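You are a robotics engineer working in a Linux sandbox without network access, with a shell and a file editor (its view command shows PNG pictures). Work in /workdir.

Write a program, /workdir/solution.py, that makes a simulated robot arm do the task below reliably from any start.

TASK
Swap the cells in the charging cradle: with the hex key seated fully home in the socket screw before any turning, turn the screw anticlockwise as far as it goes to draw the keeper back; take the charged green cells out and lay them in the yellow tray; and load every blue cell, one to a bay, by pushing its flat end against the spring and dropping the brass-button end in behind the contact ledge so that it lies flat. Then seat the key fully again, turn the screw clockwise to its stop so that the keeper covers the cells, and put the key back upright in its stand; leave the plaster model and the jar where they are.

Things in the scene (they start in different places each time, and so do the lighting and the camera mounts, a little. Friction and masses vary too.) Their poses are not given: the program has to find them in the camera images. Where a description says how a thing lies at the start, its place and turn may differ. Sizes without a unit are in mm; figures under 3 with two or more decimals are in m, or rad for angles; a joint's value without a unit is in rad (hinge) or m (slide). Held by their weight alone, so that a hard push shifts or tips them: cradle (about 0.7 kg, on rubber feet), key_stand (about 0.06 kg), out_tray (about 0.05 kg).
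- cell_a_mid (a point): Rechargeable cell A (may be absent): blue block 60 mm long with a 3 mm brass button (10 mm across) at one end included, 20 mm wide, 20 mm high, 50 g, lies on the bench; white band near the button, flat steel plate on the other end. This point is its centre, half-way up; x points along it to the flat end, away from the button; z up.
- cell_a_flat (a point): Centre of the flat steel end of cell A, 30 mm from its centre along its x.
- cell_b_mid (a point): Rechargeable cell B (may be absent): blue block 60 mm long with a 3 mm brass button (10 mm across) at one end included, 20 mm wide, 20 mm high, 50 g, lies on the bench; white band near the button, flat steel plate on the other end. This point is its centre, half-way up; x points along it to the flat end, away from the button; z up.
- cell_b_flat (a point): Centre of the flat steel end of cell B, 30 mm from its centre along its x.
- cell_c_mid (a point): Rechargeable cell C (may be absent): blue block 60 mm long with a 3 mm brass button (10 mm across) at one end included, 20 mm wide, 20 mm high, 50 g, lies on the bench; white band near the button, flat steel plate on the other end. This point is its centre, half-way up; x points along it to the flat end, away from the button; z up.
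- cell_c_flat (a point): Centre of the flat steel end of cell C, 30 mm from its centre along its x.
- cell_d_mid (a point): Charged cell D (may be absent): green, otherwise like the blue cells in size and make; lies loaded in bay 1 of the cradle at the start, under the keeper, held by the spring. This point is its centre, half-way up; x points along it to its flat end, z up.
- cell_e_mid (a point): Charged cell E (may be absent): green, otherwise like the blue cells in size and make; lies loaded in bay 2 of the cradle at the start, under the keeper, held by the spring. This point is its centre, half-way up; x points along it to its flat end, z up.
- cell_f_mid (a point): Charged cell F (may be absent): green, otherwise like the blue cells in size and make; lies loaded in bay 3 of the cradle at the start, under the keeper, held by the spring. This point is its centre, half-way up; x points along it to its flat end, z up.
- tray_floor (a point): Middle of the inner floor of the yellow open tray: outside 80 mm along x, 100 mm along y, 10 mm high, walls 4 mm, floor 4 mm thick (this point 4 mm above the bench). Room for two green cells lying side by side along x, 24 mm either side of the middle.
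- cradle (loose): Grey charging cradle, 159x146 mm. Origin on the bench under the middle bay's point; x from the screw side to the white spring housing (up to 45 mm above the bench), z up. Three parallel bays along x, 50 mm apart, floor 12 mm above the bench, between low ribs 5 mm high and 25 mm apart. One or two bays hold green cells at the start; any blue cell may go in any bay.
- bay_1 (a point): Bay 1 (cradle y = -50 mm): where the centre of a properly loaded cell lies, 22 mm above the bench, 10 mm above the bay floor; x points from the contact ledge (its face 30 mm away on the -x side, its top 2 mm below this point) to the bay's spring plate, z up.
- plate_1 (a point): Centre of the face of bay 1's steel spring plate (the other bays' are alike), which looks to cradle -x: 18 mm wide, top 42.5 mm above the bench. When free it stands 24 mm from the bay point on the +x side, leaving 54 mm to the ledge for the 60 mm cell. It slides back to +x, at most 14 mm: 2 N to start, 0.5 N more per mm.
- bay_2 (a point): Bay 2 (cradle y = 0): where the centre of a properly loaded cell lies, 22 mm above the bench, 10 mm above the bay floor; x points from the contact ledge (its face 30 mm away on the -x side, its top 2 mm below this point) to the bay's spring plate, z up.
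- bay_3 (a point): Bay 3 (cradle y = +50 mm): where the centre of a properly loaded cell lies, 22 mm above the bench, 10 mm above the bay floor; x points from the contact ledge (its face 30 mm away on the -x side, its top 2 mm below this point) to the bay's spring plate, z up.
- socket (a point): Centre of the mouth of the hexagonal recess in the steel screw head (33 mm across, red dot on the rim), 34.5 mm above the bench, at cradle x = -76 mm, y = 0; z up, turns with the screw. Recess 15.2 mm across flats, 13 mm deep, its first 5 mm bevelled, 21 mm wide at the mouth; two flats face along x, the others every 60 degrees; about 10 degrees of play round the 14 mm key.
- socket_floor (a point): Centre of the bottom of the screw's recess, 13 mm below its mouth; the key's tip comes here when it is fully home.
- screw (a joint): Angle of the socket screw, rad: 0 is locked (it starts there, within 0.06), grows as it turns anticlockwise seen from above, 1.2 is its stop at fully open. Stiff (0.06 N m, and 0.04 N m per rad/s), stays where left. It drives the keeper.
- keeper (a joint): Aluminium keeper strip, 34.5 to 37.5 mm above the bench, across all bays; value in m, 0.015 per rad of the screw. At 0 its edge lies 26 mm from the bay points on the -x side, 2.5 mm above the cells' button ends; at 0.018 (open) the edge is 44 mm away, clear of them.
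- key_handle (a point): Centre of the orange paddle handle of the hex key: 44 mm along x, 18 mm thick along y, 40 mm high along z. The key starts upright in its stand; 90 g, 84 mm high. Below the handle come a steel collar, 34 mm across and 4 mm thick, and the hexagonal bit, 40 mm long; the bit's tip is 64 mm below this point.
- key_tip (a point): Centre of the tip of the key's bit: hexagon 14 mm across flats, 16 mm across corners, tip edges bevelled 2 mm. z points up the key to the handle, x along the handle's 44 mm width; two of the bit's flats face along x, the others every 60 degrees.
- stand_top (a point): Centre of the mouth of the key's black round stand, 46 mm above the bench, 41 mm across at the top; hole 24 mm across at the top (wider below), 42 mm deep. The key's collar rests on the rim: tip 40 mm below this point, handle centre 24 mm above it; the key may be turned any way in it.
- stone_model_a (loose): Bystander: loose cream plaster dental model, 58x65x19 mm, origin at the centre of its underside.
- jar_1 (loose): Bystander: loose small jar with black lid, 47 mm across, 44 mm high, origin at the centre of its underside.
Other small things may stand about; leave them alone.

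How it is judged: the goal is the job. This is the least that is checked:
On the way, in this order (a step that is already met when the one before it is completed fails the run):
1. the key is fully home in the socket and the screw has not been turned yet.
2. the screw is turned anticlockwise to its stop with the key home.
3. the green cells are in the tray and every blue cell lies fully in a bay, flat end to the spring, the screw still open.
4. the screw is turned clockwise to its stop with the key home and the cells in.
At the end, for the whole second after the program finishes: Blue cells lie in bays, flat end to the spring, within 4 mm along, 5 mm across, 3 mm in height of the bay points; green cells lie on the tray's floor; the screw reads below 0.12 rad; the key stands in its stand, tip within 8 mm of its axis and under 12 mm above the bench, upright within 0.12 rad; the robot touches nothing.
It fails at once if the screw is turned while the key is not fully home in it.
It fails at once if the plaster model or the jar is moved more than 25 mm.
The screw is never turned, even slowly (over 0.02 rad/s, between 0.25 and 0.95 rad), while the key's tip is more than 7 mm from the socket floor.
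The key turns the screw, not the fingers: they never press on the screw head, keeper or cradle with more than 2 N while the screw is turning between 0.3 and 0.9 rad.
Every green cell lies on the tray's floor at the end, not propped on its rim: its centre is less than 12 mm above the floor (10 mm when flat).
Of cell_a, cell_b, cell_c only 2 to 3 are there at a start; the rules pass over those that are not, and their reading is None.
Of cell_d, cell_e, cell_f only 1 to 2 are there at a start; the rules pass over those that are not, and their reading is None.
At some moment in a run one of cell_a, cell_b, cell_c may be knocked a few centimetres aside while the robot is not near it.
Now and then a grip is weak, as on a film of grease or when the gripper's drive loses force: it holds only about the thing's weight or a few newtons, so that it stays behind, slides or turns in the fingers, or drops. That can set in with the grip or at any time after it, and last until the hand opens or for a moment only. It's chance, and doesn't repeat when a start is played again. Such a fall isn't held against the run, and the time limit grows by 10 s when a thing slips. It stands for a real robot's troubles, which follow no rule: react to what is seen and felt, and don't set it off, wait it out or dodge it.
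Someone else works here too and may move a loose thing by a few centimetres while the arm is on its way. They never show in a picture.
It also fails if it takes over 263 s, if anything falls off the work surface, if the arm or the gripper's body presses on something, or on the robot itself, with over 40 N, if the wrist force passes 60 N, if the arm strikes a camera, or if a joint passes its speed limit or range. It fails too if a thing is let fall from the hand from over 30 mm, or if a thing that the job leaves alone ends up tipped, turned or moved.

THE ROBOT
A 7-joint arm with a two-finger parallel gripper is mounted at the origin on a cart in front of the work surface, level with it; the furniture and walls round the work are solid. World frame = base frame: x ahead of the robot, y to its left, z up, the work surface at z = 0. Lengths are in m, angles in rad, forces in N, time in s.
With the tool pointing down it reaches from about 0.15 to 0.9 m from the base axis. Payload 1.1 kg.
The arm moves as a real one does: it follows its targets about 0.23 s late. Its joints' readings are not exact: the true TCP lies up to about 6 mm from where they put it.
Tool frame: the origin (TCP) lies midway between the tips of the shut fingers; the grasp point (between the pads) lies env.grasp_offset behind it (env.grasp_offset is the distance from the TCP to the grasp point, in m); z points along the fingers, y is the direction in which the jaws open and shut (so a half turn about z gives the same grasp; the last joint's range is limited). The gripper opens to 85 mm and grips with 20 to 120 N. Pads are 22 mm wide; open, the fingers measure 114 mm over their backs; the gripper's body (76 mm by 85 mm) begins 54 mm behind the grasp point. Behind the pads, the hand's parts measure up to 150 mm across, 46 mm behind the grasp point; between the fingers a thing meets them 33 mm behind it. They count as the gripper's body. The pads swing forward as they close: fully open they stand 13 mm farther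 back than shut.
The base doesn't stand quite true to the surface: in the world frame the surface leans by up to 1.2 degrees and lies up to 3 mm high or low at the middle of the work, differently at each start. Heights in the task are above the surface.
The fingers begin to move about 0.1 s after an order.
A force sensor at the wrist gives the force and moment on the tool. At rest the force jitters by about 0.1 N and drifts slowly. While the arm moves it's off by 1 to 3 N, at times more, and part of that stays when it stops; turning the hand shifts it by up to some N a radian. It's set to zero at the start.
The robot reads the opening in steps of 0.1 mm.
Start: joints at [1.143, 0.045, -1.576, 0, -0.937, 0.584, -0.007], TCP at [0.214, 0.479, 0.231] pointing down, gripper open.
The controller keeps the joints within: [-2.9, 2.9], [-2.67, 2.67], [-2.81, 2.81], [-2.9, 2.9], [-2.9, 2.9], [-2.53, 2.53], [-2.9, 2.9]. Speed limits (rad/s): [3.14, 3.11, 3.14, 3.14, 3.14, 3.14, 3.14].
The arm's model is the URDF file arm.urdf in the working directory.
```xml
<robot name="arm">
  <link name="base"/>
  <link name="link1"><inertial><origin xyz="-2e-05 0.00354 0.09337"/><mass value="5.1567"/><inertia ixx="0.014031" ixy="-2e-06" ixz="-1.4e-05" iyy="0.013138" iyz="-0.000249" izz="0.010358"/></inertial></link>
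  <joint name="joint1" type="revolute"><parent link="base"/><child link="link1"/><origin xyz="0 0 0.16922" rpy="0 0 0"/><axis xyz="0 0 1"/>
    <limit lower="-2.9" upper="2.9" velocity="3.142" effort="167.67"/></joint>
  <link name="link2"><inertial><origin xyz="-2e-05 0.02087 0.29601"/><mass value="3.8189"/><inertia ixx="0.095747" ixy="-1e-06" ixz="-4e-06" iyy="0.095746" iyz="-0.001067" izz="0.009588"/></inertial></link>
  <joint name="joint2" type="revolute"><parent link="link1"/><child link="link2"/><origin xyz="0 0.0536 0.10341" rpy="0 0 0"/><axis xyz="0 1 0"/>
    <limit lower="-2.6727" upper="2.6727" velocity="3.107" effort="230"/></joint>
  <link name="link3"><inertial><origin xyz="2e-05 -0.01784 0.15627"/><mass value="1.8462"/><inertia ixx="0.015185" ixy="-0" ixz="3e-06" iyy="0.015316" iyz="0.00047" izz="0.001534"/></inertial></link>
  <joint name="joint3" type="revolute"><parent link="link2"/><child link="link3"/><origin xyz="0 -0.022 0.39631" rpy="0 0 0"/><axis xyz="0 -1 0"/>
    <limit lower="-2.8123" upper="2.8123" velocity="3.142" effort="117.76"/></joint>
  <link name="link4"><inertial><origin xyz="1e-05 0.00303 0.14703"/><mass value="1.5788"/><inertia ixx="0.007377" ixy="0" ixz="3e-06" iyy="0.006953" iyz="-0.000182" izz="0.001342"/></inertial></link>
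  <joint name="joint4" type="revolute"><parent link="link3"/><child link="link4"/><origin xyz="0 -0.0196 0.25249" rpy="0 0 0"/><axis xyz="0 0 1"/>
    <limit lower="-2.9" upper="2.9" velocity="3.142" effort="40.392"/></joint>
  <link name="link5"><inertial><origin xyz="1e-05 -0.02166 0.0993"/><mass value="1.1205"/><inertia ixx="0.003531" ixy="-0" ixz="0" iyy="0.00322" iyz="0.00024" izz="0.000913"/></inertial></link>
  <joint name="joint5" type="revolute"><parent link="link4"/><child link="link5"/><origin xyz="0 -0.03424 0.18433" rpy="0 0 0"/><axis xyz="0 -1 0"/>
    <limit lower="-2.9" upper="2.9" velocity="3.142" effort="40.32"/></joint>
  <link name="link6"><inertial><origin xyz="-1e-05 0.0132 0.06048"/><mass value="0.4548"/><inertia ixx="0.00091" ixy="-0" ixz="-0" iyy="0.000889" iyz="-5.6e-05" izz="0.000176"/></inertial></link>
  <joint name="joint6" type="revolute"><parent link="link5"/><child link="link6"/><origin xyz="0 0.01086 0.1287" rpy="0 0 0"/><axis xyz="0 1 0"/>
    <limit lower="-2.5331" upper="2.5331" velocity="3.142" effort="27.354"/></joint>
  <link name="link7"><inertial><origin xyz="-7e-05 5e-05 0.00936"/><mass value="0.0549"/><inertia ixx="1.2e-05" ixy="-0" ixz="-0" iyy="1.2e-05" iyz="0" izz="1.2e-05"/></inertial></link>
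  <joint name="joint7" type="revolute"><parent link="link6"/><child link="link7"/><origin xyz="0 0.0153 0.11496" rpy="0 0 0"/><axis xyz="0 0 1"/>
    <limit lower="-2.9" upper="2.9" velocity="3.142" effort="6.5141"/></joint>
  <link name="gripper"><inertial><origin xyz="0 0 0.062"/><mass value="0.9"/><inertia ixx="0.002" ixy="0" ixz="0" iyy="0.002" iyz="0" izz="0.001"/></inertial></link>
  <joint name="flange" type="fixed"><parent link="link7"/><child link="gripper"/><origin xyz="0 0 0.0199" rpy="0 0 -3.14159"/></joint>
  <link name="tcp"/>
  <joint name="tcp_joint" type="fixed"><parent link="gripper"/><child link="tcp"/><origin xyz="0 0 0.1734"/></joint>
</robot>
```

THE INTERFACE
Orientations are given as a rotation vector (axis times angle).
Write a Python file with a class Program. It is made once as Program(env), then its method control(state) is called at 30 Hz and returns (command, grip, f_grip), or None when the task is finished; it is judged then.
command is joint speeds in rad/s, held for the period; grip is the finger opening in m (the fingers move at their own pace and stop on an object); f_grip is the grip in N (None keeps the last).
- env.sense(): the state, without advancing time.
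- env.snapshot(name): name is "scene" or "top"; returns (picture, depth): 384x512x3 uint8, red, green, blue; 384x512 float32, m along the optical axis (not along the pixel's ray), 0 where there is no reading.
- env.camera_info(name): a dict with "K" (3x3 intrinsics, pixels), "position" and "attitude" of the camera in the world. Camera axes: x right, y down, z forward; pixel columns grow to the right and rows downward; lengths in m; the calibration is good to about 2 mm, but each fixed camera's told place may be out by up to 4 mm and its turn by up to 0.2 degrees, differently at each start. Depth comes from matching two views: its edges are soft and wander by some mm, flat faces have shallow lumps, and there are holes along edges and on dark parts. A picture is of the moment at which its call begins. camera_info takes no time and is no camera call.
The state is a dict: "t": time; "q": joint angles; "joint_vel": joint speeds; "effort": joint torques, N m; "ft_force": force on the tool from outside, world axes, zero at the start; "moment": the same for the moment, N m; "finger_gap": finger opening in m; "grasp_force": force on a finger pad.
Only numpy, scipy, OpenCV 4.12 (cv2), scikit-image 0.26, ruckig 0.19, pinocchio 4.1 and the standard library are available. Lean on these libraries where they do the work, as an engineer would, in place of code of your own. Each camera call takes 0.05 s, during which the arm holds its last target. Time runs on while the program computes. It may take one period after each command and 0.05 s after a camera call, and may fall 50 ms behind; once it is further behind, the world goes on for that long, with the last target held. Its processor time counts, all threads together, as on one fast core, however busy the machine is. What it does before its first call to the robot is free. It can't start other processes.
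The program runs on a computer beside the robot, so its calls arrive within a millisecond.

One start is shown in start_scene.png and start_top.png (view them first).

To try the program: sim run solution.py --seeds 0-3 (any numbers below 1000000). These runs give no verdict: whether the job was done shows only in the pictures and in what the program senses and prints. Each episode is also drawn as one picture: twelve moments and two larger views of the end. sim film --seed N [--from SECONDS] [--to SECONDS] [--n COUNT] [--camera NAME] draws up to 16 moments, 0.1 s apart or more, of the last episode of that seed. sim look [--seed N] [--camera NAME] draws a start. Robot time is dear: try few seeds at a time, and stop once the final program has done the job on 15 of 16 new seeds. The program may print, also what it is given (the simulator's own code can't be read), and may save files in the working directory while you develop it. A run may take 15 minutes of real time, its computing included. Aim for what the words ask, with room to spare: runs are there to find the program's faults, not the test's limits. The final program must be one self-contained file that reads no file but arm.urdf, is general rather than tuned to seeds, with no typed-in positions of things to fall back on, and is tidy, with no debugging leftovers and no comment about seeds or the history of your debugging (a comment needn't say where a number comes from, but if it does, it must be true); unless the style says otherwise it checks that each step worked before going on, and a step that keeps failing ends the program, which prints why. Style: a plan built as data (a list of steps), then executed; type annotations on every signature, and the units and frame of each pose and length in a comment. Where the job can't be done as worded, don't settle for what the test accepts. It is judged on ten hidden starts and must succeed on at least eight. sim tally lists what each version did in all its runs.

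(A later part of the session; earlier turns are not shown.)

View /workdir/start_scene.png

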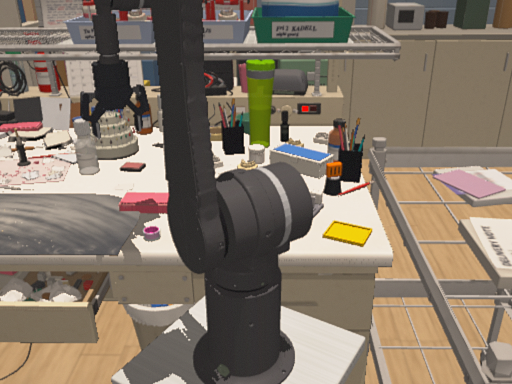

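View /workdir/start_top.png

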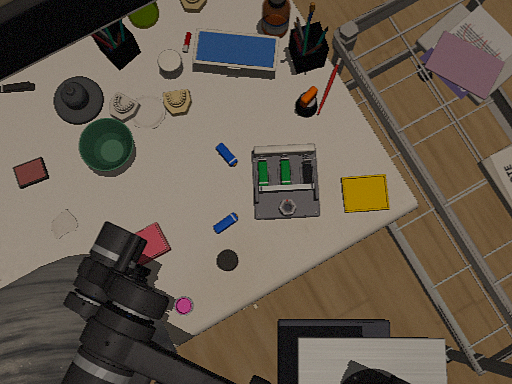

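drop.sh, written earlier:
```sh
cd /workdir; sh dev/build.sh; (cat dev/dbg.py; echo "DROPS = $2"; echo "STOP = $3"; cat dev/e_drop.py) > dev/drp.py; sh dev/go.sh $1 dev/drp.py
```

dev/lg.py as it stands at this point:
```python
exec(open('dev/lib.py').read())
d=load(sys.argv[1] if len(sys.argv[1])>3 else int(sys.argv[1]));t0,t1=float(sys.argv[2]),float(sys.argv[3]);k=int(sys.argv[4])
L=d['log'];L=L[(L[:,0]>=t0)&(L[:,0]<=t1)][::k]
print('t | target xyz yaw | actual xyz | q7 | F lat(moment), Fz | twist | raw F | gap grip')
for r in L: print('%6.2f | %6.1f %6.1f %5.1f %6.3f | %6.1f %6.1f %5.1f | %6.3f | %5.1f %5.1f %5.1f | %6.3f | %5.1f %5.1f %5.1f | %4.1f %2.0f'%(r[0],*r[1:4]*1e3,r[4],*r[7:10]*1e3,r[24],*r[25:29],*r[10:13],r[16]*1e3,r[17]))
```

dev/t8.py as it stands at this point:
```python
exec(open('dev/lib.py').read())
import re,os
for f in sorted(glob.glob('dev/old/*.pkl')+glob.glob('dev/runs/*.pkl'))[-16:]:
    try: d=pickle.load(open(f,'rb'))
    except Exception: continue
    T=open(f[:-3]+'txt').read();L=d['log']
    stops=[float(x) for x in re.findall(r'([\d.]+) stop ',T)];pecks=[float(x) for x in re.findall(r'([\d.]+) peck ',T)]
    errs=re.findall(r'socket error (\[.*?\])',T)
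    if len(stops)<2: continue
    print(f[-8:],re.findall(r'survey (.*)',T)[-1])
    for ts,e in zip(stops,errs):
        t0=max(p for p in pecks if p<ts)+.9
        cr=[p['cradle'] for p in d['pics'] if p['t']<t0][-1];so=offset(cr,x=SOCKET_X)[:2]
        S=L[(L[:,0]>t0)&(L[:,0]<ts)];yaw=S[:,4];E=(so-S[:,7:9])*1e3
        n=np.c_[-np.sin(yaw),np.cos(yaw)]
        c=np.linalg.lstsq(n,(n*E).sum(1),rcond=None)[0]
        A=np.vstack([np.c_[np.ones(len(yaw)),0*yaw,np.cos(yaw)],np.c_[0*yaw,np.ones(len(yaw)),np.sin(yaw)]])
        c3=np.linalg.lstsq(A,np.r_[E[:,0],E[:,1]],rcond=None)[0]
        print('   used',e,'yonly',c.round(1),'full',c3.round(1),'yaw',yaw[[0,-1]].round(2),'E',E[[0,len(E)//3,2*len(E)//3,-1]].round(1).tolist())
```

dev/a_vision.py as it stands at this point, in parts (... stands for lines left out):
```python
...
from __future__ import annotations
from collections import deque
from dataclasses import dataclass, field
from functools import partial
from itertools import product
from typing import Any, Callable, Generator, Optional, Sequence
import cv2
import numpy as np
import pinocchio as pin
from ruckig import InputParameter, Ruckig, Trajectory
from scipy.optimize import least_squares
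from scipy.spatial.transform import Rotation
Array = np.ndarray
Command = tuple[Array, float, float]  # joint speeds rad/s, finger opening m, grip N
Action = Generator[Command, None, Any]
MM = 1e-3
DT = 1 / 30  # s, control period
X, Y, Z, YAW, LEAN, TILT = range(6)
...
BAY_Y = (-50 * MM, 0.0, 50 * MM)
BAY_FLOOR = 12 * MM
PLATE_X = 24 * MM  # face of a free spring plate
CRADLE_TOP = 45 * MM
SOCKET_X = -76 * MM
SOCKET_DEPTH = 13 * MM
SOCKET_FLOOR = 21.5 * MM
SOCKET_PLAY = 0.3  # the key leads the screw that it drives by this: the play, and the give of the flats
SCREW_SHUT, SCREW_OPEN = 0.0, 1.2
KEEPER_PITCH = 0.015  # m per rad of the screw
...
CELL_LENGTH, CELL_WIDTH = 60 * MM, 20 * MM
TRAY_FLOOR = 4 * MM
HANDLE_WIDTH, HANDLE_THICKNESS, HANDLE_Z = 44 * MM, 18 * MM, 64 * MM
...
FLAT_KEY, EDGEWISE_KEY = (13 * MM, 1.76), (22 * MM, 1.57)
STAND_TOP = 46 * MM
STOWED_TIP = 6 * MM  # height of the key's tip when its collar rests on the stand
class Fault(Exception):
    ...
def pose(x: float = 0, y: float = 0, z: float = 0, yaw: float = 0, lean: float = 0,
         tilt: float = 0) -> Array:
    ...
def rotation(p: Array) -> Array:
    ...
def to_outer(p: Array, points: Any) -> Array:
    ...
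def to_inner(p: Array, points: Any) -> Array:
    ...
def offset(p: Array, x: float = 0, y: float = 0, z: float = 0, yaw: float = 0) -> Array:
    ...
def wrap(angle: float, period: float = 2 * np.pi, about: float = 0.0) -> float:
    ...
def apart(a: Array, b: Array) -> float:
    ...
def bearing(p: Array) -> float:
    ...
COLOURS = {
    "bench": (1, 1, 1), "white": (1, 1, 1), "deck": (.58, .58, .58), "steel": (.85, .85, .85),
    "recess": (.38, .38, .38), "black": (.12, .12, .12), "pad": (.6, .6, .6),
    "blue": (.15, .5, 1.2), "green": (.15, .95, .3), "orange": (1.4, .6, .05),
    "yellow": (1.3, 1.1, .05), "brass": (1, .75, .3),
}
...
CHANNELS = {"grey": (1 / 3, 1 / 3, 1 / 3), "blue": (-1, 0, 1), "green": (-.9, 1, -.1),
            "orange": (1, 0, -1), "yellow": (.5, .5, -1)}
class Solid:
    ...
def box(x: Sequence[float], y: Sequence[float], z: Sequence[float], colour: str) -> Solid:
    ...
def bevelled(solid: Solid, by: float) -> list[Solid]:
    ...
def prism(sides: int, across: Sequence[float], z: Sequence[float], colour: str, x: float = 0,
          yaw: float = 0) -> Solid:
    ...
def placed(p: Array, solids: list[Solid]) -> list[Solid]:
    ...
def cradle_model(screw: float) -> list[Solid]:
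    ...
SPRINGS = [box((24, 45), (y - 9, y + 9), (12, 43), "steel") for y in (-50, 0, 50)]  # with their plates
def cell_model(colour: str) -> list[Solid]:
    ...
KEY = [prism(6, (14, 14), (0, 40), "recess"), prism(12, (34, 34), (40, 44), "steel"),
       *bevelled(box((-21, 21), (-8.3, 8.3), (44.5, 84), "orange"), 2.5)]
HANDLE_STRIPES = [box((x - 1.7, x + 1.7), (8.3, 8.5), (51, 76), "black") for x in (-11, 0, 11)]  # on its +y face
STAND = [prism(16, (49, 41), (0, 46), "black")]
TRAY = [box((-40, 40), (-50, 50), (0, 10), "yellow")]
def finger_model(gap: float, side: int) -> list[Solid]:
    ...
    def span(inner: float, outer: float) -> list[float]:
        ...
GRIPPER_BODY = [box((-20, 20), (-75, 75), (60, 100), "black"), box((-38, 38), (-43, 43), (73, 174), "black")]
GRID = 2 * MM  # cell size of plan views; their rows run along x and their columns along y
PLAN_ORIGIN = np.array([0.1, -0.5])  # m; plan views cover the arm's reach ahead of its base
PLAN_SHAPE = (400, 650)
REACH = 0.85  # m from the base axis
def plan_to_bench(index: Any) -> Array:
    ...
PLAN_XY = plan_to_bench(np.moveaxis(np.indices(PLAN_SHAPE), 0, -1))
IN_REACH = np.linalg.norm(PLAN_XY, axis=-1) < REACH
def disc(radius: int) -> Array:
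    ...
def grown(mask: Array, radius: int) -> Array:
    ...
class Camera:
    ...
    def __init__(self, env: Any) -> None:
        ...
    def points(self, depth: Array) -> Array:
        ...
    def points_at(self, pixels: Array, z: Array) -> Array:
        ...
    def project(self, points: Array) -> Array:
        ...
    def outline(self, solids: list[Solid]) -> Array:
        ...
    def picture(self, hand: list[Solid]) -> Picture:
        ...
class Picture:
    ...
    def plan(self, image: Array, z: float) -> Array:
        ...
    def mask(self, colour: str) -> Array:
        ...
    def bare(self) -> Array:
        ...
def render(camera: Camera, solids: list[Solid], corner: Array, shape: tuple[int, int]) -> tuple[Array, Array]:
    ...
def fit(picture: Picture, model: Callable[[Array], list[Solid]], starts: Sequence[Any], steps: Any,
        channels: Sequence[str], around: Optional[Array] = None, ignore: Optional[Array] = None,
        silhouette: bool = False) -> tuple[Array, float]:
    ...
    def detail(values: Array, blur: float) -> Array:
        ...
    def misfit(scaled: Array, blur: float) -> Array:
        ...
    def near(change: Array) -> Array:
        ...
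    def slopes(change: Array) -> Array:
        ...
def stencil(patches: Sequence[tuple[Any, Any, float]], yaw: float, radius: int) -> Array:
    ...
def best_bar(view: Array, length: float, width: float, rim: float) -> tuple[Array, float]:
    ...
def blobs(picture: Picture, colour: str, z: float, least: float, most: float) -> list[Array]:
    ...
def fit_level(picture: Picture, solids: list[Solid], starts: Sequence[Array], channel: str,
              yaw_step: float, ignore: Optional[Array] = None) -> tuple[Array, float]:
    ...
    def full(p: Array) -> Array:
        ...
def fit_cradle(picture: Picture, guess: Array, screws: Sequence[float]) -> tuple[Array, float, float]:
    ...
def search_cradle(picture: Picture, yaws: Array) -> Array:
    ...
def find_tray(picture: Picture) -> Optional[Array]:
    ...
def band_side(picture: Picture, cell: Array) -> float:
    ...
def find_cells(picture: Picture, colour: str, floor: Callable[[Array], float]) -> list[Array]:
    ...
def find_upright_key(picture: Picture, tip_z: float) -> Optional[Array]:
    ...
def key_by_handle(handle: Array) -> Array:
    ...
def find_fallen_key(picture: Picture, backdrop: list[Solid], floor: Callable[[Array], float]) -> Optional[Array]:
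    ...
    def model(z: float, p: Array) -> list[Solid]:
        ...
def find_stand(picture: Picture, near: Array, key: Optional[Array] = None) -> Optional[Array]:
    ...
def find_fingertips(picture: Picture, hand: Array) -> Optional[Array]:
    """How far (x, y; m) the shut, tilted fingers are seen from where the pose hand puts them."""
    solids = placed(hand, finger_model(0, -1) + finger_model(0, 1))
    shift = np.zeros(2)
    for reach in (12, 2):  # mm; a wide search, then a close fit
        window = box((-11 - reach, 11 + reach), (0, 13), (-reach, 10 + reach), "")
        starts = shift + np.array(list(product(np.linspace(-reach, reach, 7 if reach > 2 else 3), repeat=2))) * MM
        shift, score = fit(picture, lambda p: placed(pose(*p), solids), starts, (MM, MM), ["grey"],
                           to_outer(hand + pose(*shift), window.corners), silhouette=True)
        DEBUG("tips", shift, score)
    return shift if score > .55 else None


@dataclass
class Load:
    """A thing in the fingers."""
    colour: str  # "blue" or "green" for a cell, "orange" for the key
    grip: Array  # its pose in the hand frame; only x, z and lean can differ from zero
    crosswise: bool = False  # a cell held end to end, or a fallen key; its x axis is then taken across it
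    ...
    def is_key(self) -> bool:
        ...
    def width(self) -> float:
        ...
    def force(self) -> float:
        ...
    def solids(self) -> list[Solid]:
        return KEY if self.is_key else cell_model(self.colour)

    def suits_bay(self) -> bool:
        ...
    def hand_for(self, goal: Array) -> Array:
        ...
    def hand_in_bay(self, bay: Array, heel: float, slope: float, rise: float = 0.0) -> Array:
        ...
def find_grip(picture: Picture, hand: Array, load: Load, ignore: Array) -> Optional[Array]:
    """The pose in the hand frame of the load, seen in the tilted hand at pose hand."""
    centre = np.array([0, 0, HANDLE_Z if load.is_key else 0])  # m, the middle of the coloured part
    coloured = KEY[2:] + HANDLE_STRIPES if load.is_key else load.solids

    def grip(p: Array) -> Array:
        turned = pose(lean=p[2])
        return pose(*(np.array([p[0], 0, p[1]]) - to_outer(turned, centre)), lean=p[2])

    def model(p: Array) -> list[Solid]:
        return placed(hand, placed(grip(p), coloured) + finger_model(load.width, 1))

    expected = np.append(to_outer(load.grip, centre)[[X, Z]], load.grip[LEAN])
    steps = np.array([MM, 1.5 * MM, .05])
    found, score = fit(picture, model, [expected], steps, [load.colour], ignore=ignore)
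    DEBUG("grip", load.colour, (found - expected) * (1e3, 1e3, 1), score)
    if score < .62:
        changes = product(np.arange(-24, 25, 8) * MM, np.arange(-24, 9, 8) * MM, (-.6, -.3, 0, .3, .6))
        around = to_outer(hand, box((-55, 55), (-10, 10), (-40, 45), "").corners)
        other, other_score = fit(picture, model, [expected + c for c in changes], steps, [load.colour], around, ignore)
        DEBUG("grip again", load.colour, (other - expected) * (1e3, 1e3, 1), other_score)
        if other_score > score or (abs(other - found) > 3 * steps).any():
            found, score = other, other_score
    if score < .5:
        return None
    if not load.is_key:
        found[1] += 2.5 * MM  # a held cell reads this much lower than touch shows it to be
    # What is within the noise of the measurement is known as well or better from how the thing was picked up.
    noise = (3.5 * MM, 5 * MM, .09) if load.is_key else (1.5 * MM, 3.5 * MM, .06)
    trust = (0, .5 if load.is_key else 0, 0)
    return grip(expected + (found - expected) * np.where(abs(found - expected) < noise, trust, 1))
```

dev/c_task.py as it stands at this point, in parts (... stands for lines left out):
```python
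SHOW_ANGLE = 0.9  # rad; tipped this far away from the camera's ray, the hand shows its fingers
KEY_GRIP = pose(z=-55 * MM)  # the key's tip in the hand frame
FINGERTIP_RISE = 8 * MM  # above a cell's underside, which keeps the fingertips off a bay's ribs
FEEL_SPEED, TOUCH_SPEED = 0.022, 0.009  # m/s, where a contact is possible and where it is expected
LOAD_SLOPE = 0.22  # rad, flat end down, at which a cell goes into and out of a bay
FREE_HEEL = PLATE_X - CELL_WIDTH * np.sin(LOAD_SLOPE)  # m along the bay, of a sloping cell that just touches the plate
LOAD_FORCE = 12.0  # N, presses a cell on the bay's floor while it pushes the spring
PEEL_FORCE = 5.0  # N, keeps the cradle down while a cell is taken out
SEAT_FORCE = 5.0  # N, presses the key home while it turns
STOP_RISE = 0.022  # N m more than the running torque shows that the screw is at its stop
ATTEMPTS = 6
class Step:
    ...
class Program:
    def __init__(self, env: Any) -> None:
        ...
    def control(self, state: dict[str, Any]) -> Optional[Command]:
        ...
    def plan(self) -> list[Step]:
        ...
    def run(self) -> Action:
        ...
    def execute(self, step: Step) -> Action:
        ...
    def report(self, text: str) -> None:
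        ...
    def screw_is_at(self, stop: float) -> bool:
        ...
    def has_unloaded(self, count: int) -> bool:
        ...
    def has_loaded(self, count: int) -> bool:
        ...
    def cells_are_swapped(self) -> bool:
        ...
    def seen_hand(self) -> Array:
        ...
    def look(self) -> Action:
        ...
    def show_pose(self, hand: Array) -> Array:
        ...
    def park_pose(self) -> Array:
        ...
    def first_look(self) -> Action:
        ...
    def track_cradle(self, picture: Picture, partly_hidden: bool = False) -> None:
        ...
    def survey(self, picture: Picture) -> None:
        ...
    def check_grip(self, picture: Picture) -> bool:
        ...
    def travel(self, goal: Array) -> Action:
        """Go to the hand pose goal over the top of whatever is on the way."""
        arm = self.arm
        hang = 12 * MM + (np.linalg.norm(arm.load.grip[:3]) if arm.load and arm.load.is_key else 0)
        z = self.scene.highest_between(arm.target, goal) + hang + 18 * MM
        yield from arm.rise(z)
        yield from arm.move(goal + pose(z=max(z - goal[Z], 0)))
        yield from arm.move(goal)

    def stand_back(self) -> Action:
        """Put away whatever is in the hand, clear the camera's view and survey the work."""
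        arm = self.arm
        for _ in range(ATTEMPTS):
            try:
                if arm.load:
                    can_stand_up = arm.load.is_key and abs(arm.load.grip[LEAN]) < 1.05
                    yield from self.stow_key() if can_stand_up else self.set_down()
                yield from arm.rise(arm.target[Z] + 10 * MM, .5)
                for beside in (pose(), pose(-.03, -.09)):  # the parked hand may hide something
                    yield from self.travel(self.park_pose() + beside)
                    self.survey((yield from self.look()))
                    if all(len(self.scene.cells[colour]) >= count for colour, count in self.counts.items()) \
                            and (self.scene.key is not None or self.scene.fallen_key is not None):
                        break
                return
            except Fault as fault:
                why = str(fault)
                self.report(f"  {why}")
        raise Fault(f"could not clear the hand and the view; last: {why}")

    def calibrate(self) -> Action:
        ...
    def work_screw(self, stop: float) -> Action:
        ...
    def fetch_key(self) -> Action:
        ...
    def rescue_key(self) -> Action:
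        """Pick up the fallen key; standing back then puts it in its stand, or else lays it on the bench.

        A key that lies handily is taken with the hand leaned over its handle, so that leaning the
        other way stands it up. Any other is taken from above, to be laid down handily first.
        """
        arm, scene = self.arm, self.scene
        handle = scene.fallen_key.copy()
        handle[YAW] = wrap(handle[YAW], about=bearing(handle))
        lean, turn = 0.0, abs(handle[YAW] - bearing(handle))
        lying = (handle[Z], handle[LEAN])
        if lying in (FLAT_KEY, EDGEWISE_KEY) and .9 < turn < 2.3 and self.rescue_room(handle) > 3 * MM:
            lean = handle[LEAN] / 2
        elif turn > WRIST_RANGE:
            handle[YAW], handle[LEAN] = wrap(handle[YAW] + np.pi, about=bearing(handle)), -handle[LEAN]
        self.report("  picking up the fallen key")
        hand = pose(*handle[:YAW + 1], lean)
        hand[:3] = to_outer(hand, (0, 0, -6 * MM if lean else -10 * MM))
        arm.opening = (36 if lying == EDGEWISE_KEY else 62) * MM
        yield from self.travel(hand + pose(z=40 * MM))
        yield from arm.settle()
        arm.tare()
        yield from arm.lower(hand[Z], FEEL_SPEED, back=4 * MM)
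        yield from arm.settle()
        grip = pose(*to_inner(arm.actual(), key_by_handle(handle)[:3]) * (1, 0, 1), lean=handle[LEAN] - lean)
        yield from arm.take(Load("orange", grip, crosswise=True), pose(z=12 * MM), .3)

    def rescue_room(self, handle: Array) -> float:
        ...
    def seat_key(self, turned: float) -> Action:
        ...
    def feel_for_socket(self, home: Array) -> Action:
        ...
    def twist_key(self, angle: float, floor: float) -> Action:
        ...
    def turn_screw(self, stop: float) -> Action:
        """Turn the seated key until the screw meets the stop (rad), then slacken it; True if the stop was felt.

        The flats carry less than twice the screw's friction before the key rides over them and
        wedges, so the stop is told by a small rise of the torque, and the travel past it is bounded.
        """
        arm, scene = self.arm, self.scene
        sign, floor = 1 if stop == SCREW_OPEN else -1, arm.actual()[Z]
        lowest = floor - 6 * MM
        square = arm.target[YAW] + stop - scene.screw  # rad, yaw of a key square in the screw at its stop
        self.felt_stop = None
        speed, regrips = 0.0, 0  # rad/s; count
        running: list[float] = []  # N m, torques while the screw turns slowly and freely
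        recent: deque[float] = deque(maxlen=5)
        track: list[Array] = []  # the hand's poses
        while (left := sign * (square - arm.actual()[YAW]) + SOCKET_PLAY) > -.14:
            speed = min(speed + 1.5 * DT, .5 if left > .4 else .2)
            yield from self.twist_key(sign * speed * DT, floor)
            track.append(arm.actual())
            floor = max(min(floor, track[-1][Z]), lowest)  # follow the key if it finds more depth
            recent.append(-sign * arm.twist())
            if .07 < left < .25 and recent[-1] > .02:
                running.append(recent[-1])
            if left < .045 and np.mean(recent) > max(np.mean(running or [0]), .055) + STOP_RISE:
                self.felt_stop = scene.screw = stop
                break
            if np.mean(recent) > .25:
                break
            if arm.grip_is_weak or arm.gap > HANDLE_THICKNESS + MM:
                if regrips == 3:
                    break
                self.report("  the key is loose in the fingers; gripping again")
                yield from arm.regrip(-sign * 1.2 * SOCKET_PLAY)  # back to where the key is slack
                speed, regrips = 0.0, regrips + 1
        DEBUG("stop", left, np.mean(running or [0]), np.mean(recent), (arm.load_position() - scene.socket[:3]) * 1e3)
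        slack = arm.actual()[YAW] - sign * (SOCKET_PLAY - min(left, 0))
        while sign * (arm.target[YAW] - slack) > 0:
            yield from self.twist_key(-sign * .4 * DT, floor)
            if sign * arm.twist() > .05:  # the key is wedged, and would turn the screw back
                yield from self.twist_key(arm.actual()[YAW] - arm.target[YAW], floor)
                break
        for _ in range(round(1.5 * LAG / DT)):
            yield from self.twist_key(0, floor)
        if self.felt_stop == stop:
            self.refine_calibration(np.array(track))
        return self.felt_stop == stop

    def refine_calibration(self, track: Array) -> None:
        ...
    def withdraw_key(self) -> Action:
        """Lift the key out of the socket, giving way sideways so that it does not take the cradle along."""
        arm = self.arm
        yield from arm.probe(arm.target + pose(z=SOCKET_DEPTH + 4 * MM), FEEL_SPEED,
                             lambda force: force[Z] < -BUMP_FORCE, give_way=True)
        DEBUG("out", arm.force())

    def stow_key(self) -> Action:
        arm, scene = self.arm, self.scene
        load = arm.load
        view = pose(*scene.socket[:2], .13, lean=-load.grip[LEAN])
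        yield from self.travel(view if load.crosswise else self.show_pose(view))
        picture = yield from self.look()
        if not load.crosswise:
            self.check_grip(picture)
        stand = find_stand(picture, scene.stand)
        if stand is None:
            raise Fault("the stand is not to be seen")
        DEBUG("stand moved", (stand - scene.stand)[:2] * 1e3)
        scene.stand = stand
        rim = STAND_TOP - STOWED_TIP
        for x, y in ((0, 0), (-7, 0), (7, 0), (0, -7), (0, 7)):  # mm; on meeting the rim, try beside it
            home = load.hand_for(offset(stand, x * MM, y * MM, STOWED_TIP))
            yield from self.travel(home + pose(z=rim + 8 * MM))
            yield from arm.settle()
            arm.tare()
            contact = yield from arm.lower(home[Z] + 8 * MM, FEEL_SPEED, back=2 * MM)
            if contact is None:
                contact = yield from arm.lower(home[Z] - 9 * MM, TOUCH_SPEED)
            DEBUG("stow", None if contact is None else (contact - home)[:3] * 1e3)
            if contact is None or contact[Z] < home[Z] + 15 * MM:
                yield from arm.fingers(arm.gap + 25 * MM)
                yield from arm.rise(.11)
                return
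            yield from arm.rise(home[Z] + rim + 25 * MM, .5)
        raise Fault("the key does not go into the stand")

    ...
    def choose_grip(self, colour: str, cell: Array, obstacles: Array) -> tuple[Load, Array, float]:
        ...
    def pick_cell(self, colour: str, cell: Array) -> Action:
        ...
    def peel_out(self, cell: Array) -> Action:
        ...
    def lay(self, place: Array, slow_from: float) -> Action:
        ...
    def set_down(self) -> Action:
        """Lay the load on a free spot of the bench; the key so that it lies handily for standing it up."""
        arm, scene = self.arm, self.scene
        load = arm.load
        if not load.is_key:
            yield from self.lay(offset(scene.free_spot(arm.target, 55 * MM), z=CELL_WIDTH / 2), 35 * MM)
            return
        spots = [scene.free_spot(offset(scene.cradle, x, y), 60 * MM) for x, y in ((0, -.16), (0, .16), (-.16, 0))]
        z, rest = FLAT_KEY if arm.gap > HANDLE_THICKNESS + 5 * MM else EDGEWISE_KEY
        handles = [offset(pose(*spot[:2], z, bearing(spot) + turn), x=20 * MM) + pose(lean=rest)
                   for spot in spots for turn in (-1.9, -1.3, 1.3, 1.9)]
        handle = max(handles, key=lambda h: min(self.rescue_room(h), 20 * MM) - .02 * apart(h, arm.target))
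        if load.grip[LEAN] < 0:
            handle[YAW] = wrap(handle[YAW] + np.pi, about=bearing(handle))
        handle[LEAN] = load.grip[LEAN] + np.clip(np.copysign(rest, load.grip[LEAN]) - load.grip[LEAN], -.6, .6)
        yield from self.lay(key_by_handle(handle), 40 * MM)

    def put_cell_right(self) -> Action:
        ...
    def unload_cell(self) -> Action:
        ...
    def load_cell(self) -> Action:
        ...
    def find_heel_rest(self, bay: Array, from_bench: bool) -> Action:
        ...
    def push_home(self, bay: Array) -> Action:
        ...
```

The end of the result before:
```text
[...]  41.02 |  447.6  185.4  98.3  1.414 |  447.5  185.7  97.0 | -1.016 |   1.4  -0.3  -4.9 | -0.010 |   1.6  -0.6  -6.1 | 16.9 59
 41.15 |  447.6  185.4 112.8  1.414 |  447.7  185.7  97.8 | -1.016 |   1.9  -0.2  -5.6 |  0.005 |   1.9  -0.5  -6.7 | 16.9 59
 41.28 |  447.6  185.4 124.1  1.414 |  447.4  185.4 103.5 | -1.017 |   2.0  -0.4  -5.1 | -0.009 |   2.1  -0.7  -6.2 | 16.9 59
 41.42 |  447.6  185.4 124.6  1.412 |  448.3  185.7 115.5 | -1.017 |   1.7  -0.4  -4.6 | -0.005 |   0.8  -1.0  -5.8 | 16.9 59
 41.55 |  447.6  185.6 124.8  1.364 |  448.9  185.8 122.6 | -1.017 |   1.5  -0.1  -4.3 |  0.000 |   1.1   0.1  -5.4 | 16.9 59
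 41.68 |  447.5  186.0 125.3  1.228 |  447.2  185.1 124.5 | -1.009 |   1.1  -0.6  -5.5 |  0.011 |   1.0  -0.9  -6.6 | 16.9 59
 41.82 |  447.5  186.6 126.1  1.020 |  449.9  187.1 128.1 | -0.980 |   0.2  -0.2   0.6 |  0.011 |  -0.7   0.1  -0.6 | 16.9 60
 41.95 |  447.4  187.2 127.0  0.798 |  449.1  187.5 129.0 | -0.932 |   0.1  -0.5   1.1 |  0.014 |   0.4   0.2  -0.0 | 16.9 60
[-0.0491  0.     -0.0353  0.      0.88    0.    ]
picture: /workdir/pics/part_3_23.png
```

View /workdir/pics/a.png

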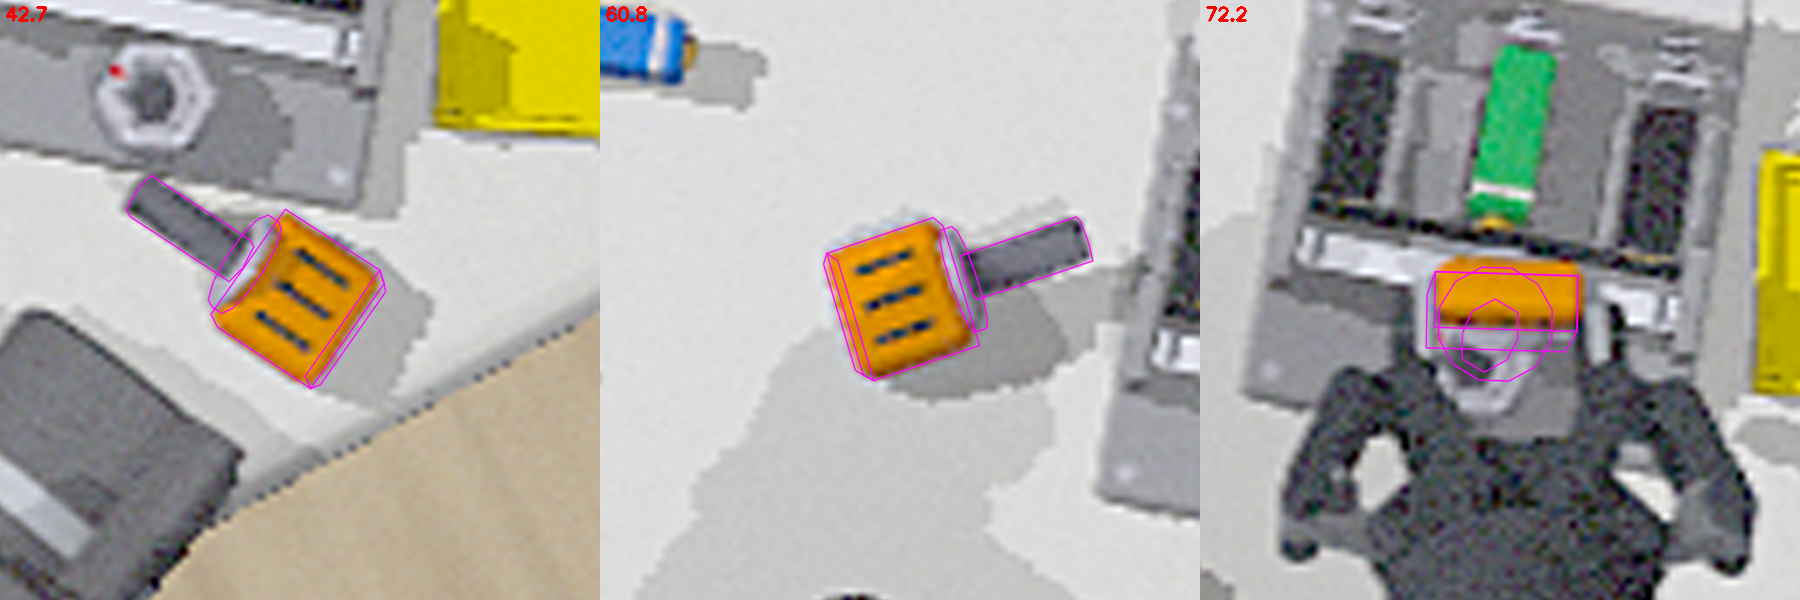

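```bash
cd /workdir && python - <<'E'
exec(open('dev/lib.py').read())
import re
o=[]
for f in sorted(glob.glob('dev/old/*.pkl'))[-45:]:
    try: d=pickle.load(open(f,'rb'))
    except Exception: continue
    T=open(f[:-3]+'txt').read();L=d['log']
    for m in re.finditer(r'([\d.]+) out ',T):
        t=float(m.group(1));S=L[(L[:,0]>t-1.1)&(L[:,0]<t)];o.append(float(round(S[:,27].min(),1)))
print(o)
exec(open('dev/ed.py').read())
edit('dev/a_vision.py',[
("        return KEY if self.is_key else cell_model(self.colour)\n","        return placed(pose(yaw=self.crosswise * np.pi / 2), KEY if self.is_key else cell_model(self.colour))\n"),
("    coloured = KEY[2:] + HANDLE_STRIPES if load.is_key else load.solids\n","    coloured = load.solids[2:] + HANDLE_STRIPES * (not load.crosswise) if load.is_key else load.solids\n"),
("    trust = (0, .5 if load.is_key else 0, 0)\n","    trust = 1 if load.crosswise else (0, .5 if load.is_key else 0, 0)\n"),
("a cell held end to end, or a fallen key; its x axis is then taken across it","a cell held end to end or the key by its handle's width; grip is then turned to match"),
])
edit('dev/c_task.py',[
(("            if sign * arm.twist() > .05:","        for _ in range(round(1.5 * LAG"),""),
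("""        view = pose(*scene.socket[:2], .13, lean=-load.grip[LEAN])
        yield from self.travel(view if load.crosswise else self.show_pose(view))
        picture = yield from self.look()
        if not load.crosswise:
            self.check_grip(picture)
""","""        yield from self.travel(self.show_pose(pose(*scene.socket[:2], .13, lean=-load.grip[LEAN] / 3)))
        picture = yield from self.look()
        self.check_grip(picture)
"""),
("""        yield from arm.take(Load("orange", grip, crosswise=True), pose(z=12 * MM), .3)
""","""        yield from arm.take(Load("orange", grip, crosswise=True), pose(z=12 * MM), .3)
        arm.load.crosswise = arm.gap > HANDLE_THICKNESS + 5 * MM
"""),
("FLAT_KEY if arm.gap > HANDLE_THICKNESS + 5 * MM else","FLAT_KEY if load.crosswise else"),
(("        arm = self.arm\n        yield from arm.probe(arm.target + pose(z=SOCKET_DEPTH","    def stow_key"),'''        arm = self.arm
        floor = arm.actual()[Z]
        for wiggle, pull in ((.15, 3.5), (-.3, 3.5), (0, BUMP_FORCE)):  # rad, N
            goal = pose(*arm.target[:2], floor + SOCKET_DEPTH + 4 * MM, *arm.target[YAW:])
            if (yield from arm.probe(goal, FEEL_SPEED, lambda force: force[Z] < -pull, give_way=True)) is None:
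                DEBUG("out", arm.force())
                return
            DEBUG("sticks")
            yield from arm.wait(LAG)
            for turn in [0] * 15 + [wiggle / 15] * 15 + [0] * 10:  # press it home again, then ease it
                yield from self.twist_key(turn, floor)
        raise Fault("the key sticks in the socket")

'''),
])
E
sh dev/drop.sh 16,23,7,24 "[('orange',1,15.5,17.5)]" 2 3 | grep -v drawn; grep -hE "weak|stick|peck|stop|stow|fallen|grip |grasp|lay \[|cradle \[|^[0-9]" dev/runs/*.txt | cut -c1-150
```

```text
[-0.8, -1.6, -1.0, -0.4, -1.1, -0.9, -1.9, -0.9, -1.5, -1.3, -1.1, -1.6, -1.6, -1.0, -1.2, -1.2, -0.9, -1.4, -1.1, -1.1, -0.5, -1.2, -1.1, -0.9, -1.1, -0.4, -1.3, -0.9, -0.9, -1.2, -0.7, -1.3, -0.9, 0.4, -5.2, -1.6, -0.7, -5.4, -0.6, -0.8, -1.2, -0.9, -0.5, -0.5, -5.9, -1.6]
seed 16: ran (103.78 s, 6.67 s of it while the program computed)
  peaks (forces smoothed over 0.04 s; joint_speed as a share of its limit): {'wrist_N': 22.88, 'joint_speed': 0.52}; upsets: ['out_tray was moved 20 mm at 4.5 s']
  printed:
    dev/runs/1799228388221
    [['orange', 1, 16.268]]
       1.5 s  match the arm to the camera
      13.9 s  open the keeper
            DROP 38.0 [0.446 0.188 0.106 1.131 0.    0.   ]
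      41.2 s    the load slipped out of the fingers
      43.5 s  open the keeper
      43.5 s    picking up the fallen key
      65.2 s  open the keeper
     101.8 s  lay green cell 1 in the tray
seed 23: ran (87.96 s, 6.71 s of it while the program computed)
  peaks (forces smoothed over 0.04 s; joint_speed as a share of its limit): {'wrist_N': 16.78, 'joint_speed': 0.74}; upsets: ['out_tray was moved 27 mm at 4.1 s', 'cell_c knocked at 31.8 s']
  printed:
    dev/runs/1799228388277
    [['orange', 1, 16.88]]
       1.5 s  match the arm to the camera
      13.0 s  open the keeper
            DROP 37.6 [0.424 0.163 0.128 0.781 0.    0.437]
      40.9 s    the load slipped out of the fingers
      43.3 s  open the keeper
      43.3 s    picking up the fallen key
      63.4 s  open the keeper
      63.4 s    picking up the fallen key
      86.0 s  lay green cell 1 in the tray
seed 7: ran (134.39 s, 15.14 s of it while the program computed)
  peaks (forces smoothed over 0.04 s; joint_speed as a share of its limit): {'wrist_N': 23.3, 'joint_speed': 0.72}; upsets: ['cell_b knocked at 37.0 s']
  printed:
    dev/runs/1799228391247
    [['orange', 1, 17.184]]
       1.5 s  match the arm to the camera
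      12.8 s  open the keeper
            DROP 37.7 [0.45  0.245 0.132 0.005 0.    0.879]
      40.9 s    the load slipped out of the fingers
      43.7 s  open the keeper
      43.7 s    picking up the fallen key
      58.4 s  open the keeper
      58.4 s    picking up the fallen key
      74.0 s  open the keeper
      74.0 s    picking up the fallen key
      93.1 s  open the keeper
      93.1 s    picking up the fallen key
     111.9 s  open the keeper
     111.9 s    picking up the fallen key
     130.7 s  stopped: could not open the keeper in 6 attempts; last: the look afterwards does not show it done
seed 24: ran (89.22 s, 15.23 s of it while the program computed)
  peaks (forces smoothed over 0.04 s; joint_speed as a share of its limit): {'wrist_N': 17.35, 'joint_speed': 0.73}; upsets: ['out_tray was moved 35 mm at 15.0 s', 'cell_b knocked at 28.8 s']
  printed:
    dev/runs/1799228391785
    [['orange', 1, 16.178]]
       1.5 s  match the arm to the camera
      13.2 s  open the keeper
            DROP 36.7 [0.419 0.204 0.128 0.82  0.    0.504]
      39.9 s    the load slipped out of the fingers
      42.3 s  open the keeper
      42.3 s    picking up the fallen key
      48.5 s    the fingers shut to 0 mm on a thing 44 mm wide
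      50.8 s  open the keeper
      50.8 s    picking up the fallen key
      57.0 s    the fingers shut to 0 mm on a thing 44 mm wide
      59.4 s  open the keeper
      59.4 s    picking up the fallen key
      65.7 s    the fingers shut to 0 mm on a thing 44 mm wide
      68.2 s  open the keeper
      68.2 s    picking up the fallen key
      74.6 s    the fingers shut to 0 mm on a thing 44 mm wide
      76.9 s  open the keeper
      76.9 s    picking up the fallen key
      83.3 s    the fingers shut to 0 mm on a thing 44 mm wide
      85.6 s  stopped: could not open the keeper in 6 attempts; last: the fingers shut to 0 mm on a thing 44 mm wide
4 run
        1.5 cradle [0.0142, -0.0202] 0.0014 0.0129 0.7587
1.5 match the arm to the camera
        13.9 cradle [0.0392, 0.0235] 0.0005 0.021 0.76
13.9 open the keeper
        21.7 grasp 17.082 58.8418 [-0.2571, 0.4116, 1.4619]
        25.8 grip orange [0.2004, -2.2022, -0.0081] 0.8576
        25.8 cradle [-0.1421, -0.051] 0.0015 0.0261 0.7135
        31.1 peck [0.5519, 0.2926, 0.1312] [-0.2879, -0.5904, 5.3319]
        35.3 stop 0.0033 0.0565 0.0847 [1.44, -1.9723, 0.1264]
        39.9 grip orange [0.96, 0.0182, 0.0192] -0.1322
        39.9 grip again orange [-2.4795, -7.1729, 0.6676] 0.3654
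41.2   the load slipped out of the fingers
        43.5 cradle [0.2366, -0.0594] -0.0025 1.1589 0.7379
        43.5 fallen [0.466, 0.1717, 3.4561, 0.8349, 0.8269] 0.0734 0.6316
43.5 open the keeper
43.5   picking up the fallen key
        50.6 grasp 33.726 52.2288 [-1.516, 19.2143, 18.1629]
        53.4 grip orange [-15.9395, 11.5241, -0.6382] 0.4975
        53.4 grip again orange [-17.7189, 9.0311, 0.7751] 0.8037
        60.9 stow [0.6023, 0.1571, -1.9718]
        65.2 cradle [-13.5745, -15.3066] 0.112 -0.1985 0.2901
65.2 open the keeper
        73.3 grasp 17.082 59.0415 [-1.0432, -0.7783, 3.3635]
        77.5 grip orange [-1.1632, -2.3512, -0.0075] 0.8078
        77.5 cradle [-0.4799, -0.2464] 0.0019 0.7622 0.7157
        82.1 peck [0.5961, 0.0289, 6.1254] [-0.6478, -1.3757, 5.1239]
        83.9 peck [0.5049, -0.8356, 0.1648] [-2.1, -0.279, 10.0282]
        86.2 stop 0.0124 0.0672 0.0963 [0.4378, -0.5908, 0.1814]
        90.7 grip orange [-1.0711, -0.9966, -0.0131] 0.8135
        97.6 stow [0.6291, 0.0329, -1.9633]
        101.8 cradle [0.0002, 0.0] 0.0 1.2 0.7573
101.8 lay green cell 1 in the tray
        1.5 cradle [-0.1591, 0.0216] -0.0005 0.0157 0.7471
1.5 match the arm to the camera
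        13.0 cradle [0.0554, -0.0761] -0.0007 0.0318 0.7464
13.0 open the keeper
        20.7 grasp 17.082 59.0288 [-0.7054, -0.2448, 4.7754]
        24.9 grip orange [-1.1736, -2.35, -0.0097] 0.8669
        24.9 cradle [0.4296, 0.2707] 0.0025 0.0687 0.7487
        30.1 peck [0.6243, 0.2805, 0.74] [-1.1527, -1.519, 6.8626]
        34.3 stop -0.0009 0.105 0.1338 [1.1931, -1.1184, 0.7376]
        38.8 grip orange [-0.0175, 0.0226, 0.0002] -2.4897
        38.8 grip again orange [23.8453, -23.9936, -0.2945] -0.2702
40.9   the load slipped out of the fingers
        43.3 cradle [0.2164, 0.237] 0.0024 1.2429 0.7305
        43.3 fallen [0.3549, 0.1654, 3.8957, 1.6973, 0.8012] 0.0201 0.6667
43.3 open the keeper
43.3   picking up the fallen key
        51.4 grasp 42.778 62.4641 [-1.3757, -0.5486, 10.7718]
        60.1 lay [0.6132, 0.3853, -1.37]
        63.4 cradle [-0.1071, -0.1274] -0.0003 1.2343 0.7493
        63.4 fallen [0.4789, 0.31, 1.8487, 1.8121, 1.6253] 0.013 0.6597
63.4 open the keeper
63.4   picking up the fallen key
        70.7 grasp 42.486 62.7948 [1.7438, -2.6168, 6.1857]
        74.3 grip orange [0.3359, -3.5643, -0.068] 0.6994
        81.6 stow [1.1429, 0.2533, -2.6719]
        86.0 cradle [0.0954, 0.1409] 0.0003 1.2419 0.7623
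86.0 lay green cell 1 in the tray
        1.5 cradle [0.099, 0.1289] -0.0004 0.0167 0.8188
1.5 match the arm to the camera
        12.8 cradle [-0.001, -0.0263] -0.0009 0.0206 0.8185
12.8 open the keeper
        20.5 grasp 16.936 59.2578 [-0.0147, 0.0138, 1.3927]
        23.9 grip orange [-1.7335, -2.5006, 0.0084] 0.8775
        23.9 cradle [0.1721, 0.0137] 0.0009 0.0475 0.8137
        29.2 peck [1.3735, 0.4779, 0.0168] [-0.7176, -0.8202, 6.7134]
        33.3 stop 0.019 0.0534 0.0852 [0.9884, 0.4768, -0.0244]
        37.9 grip orange [-1.1486, -1.6515, 0.0334] 0.8034
40.9   the load slipped out of the fingers
        43.7 cradle [1.0891, 0.0089] 0.0022 1.2637 0.7963
        43.7 fallen [0.564, 0.1905, 5.7604, 2.1672, 2.4557] 0.065 0.7485
43.7 open the keeper
43.7   picking up the fallen key
        50.9 grasp 41.756 57.408 [-3.605, -0.9266, 12.4771]
        55.2 lay [1.4889, 0.0238, 42.5527]
        58.4 cradle [-0.4074, -0.0552] -0.0025 1.2376 0.818
        58.4 fallen [0.496, 0.3966, 5.8408, 1.3639, 0.0266] 0.0597 0.82
58.4 open the keeper
58.4   picking up the fallen key
        65.0 grasp 17.374 59.2033 [-0.1817, 0.0109, -0.6743]
        70.9 lay [0.7123, 0.1404, 14.2832]
        74.0 cradle [0.0175, 0.014] 0.0002 1.2426 0.8164
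        74.0 fallen [0.5516, 0.1182, 4.6463, 1.6498, -0.1467] 0.0635 0.6513
74.0 open the keeper
74.0   picking up the fallen key
        81.1 grasp 17.374 58.8328 [0.5557, -0.1173, -0.4562]
        89.6 lay [0.5029, 0.4281, -0.8447]
        93.1 cradle [-0.1055, -0.0128] -0.0002 1.2404 0.8174
        93.1 fallen [0.5234, 0.3842, 5.6418, 1.4823, 0.0174] 0.0566 0.7357
93.1 open the keeper
93.1   picking up the fallen key
        99.9 grasp 17.374 59.8557 [0.085, -0.0675, -1.1812]
        100.4 weak at lift
        101.7 grasp 17.374 59.0202 [-0.7968, -0.9199, 4.8895]
        108.7 lay [0.6699, 0.1012, 3.2165]
        111.9 cradle [-0.0225, 0.0172] 0.0005 1.2252 0.8161
        111.9 fallen [0.5554, 0.1111, 4.5792, 1.4313, 0.0543] 0.062 0.7689
111.9 open the keeper
111.9   picking up the fallen key
        119.2 grasp 17.374 59.4413 [-0.003, -0.1373, -0.6625]
        127.5 lay [0.528, 0.3809, -1.2498]
        130.7 cradle [-0.0249, -0.0167] -0.0005 1.2258 0.8161
        130.7 fallen [0.5022, 0.3949, 5.0911, 1.5146, 0.0287] 0.0554 0.7848
130.7 stopped: could not open the keeper in 6 attempts; last: the look afterwards does not show it done
        1.5 cradle [0.0793, 0.1069] 0.0032 0.1304 0.6841
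1.5 match the arm to the camera
        13.2 cradle [-0.127, -0.0811] -0.0023 0.1159 0.6878
13.2 open the keeper
        20.5 grasp 17.082 58.8699 [-1.4152, -0.9596, 4.0689]
        23.9 grip orange [0.1635, -1.1852, -0.0025] 0.8017
        23.9 cradle [-0.5795, 0.8201] 0.0023 0.0559 0.6521
        29.1 peck [0.1845, -0.4044, 1.1377] [-2.024, -1.9439, 8.0412]
        33.2 stop -0.0005 0.0624 0.0846 [1.4419, -2.2835, 1.169]
        37.8 grip orange [0.9072, -0.5895, 0.0005] -1.966
        37.8 grip again orange [0.4157, -15.0716, 0.6594] -0.0947
39.9   the load slipped out of the fingers
        42.3 cradle [0.0087, 0.0317] 0.0004 1.1796 0.6975
        42.3 fallen [0.357, 0.2286, 3.4453, 1.7108, 2.3079] 0.0159 0.5955
42.3 open the keeper
42.3   picking up the fallen key
        48.2 grasp 0.0 0.0 [0.0317, 0.0255, -0.5565]
48.5   the fingers shut to 0 mm on a thing 44 mm wide
        50.8 cradle [0.0325, 0.0242] 0.0006 1.1793 0.6968
        50.8 fallen [0.3569, 0.2284, 3.4327, 1.678, 2.3128] 0.013 0.5935
50.8 open the keeper
50.8   picking up the fallen key
        56.8 grasp 0.0 0.0 [0.0658, 0.0553, -0.048]
57.0   the fingers shut to 0 mm on a thing 44 mm wide
        59.4 cradle [-0.1543, -0.0294] -0.0009 1.1631 0.7013
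        59.4 fallen [0.3566, 0.2284, 3.4365, 1.6842, 2.3039] 0.0145 0.5876
59.4 open the keeper
59.4   picking up the fallen key
        65.4 grasp 0.0 0.0 [0.0311, -0.0204, 0.3112]
65.7   the fingers shut to 0 mm on a thing 44 mm wide
        68.2 cradle [0.1274, 0.008] 0.0001 1.1822 0.7012
        68.2 fallen [0.3562, 0.2285, 3.4354, 1.6952, 2.3128] 0.016 0.5937
68.2 open the keeper
68.2   picking up the fallen key
        74.3 grasp 0.0 0.0 [-0.0683, -0.0135, 0.3884]
74.6   the fingers shut to 0 mm on a thing 44 mm wide
        76.9 cradle [-0.0096, 0.0202] 0.0005 1.1793 0.7002
        76.9 fallen [0.3568, 0.2284, 3.4395, 1.7086, 2.2956] 0.0139 0.5816
76.9 open the keeper
76.9   picking up the fallen key
        83.0 grasp 0.0 0.0 [0.0496, -0.052, 0.1798]
83.3   the fingers shut to 0 mm on a thing 44 mm wide
        85.6 cradle [0.0107, -0.0283] 0.0002 1.1817 0.6997
        85.6 fallen [0.3571, 0.2287, 3.4376, 1.71, 2.3174] 0.0156 0.5837
85.6 stopped: could not open the keeper in 6 attempts; last: the fingers shut to 0 mm on a thing 44 mm wide
```

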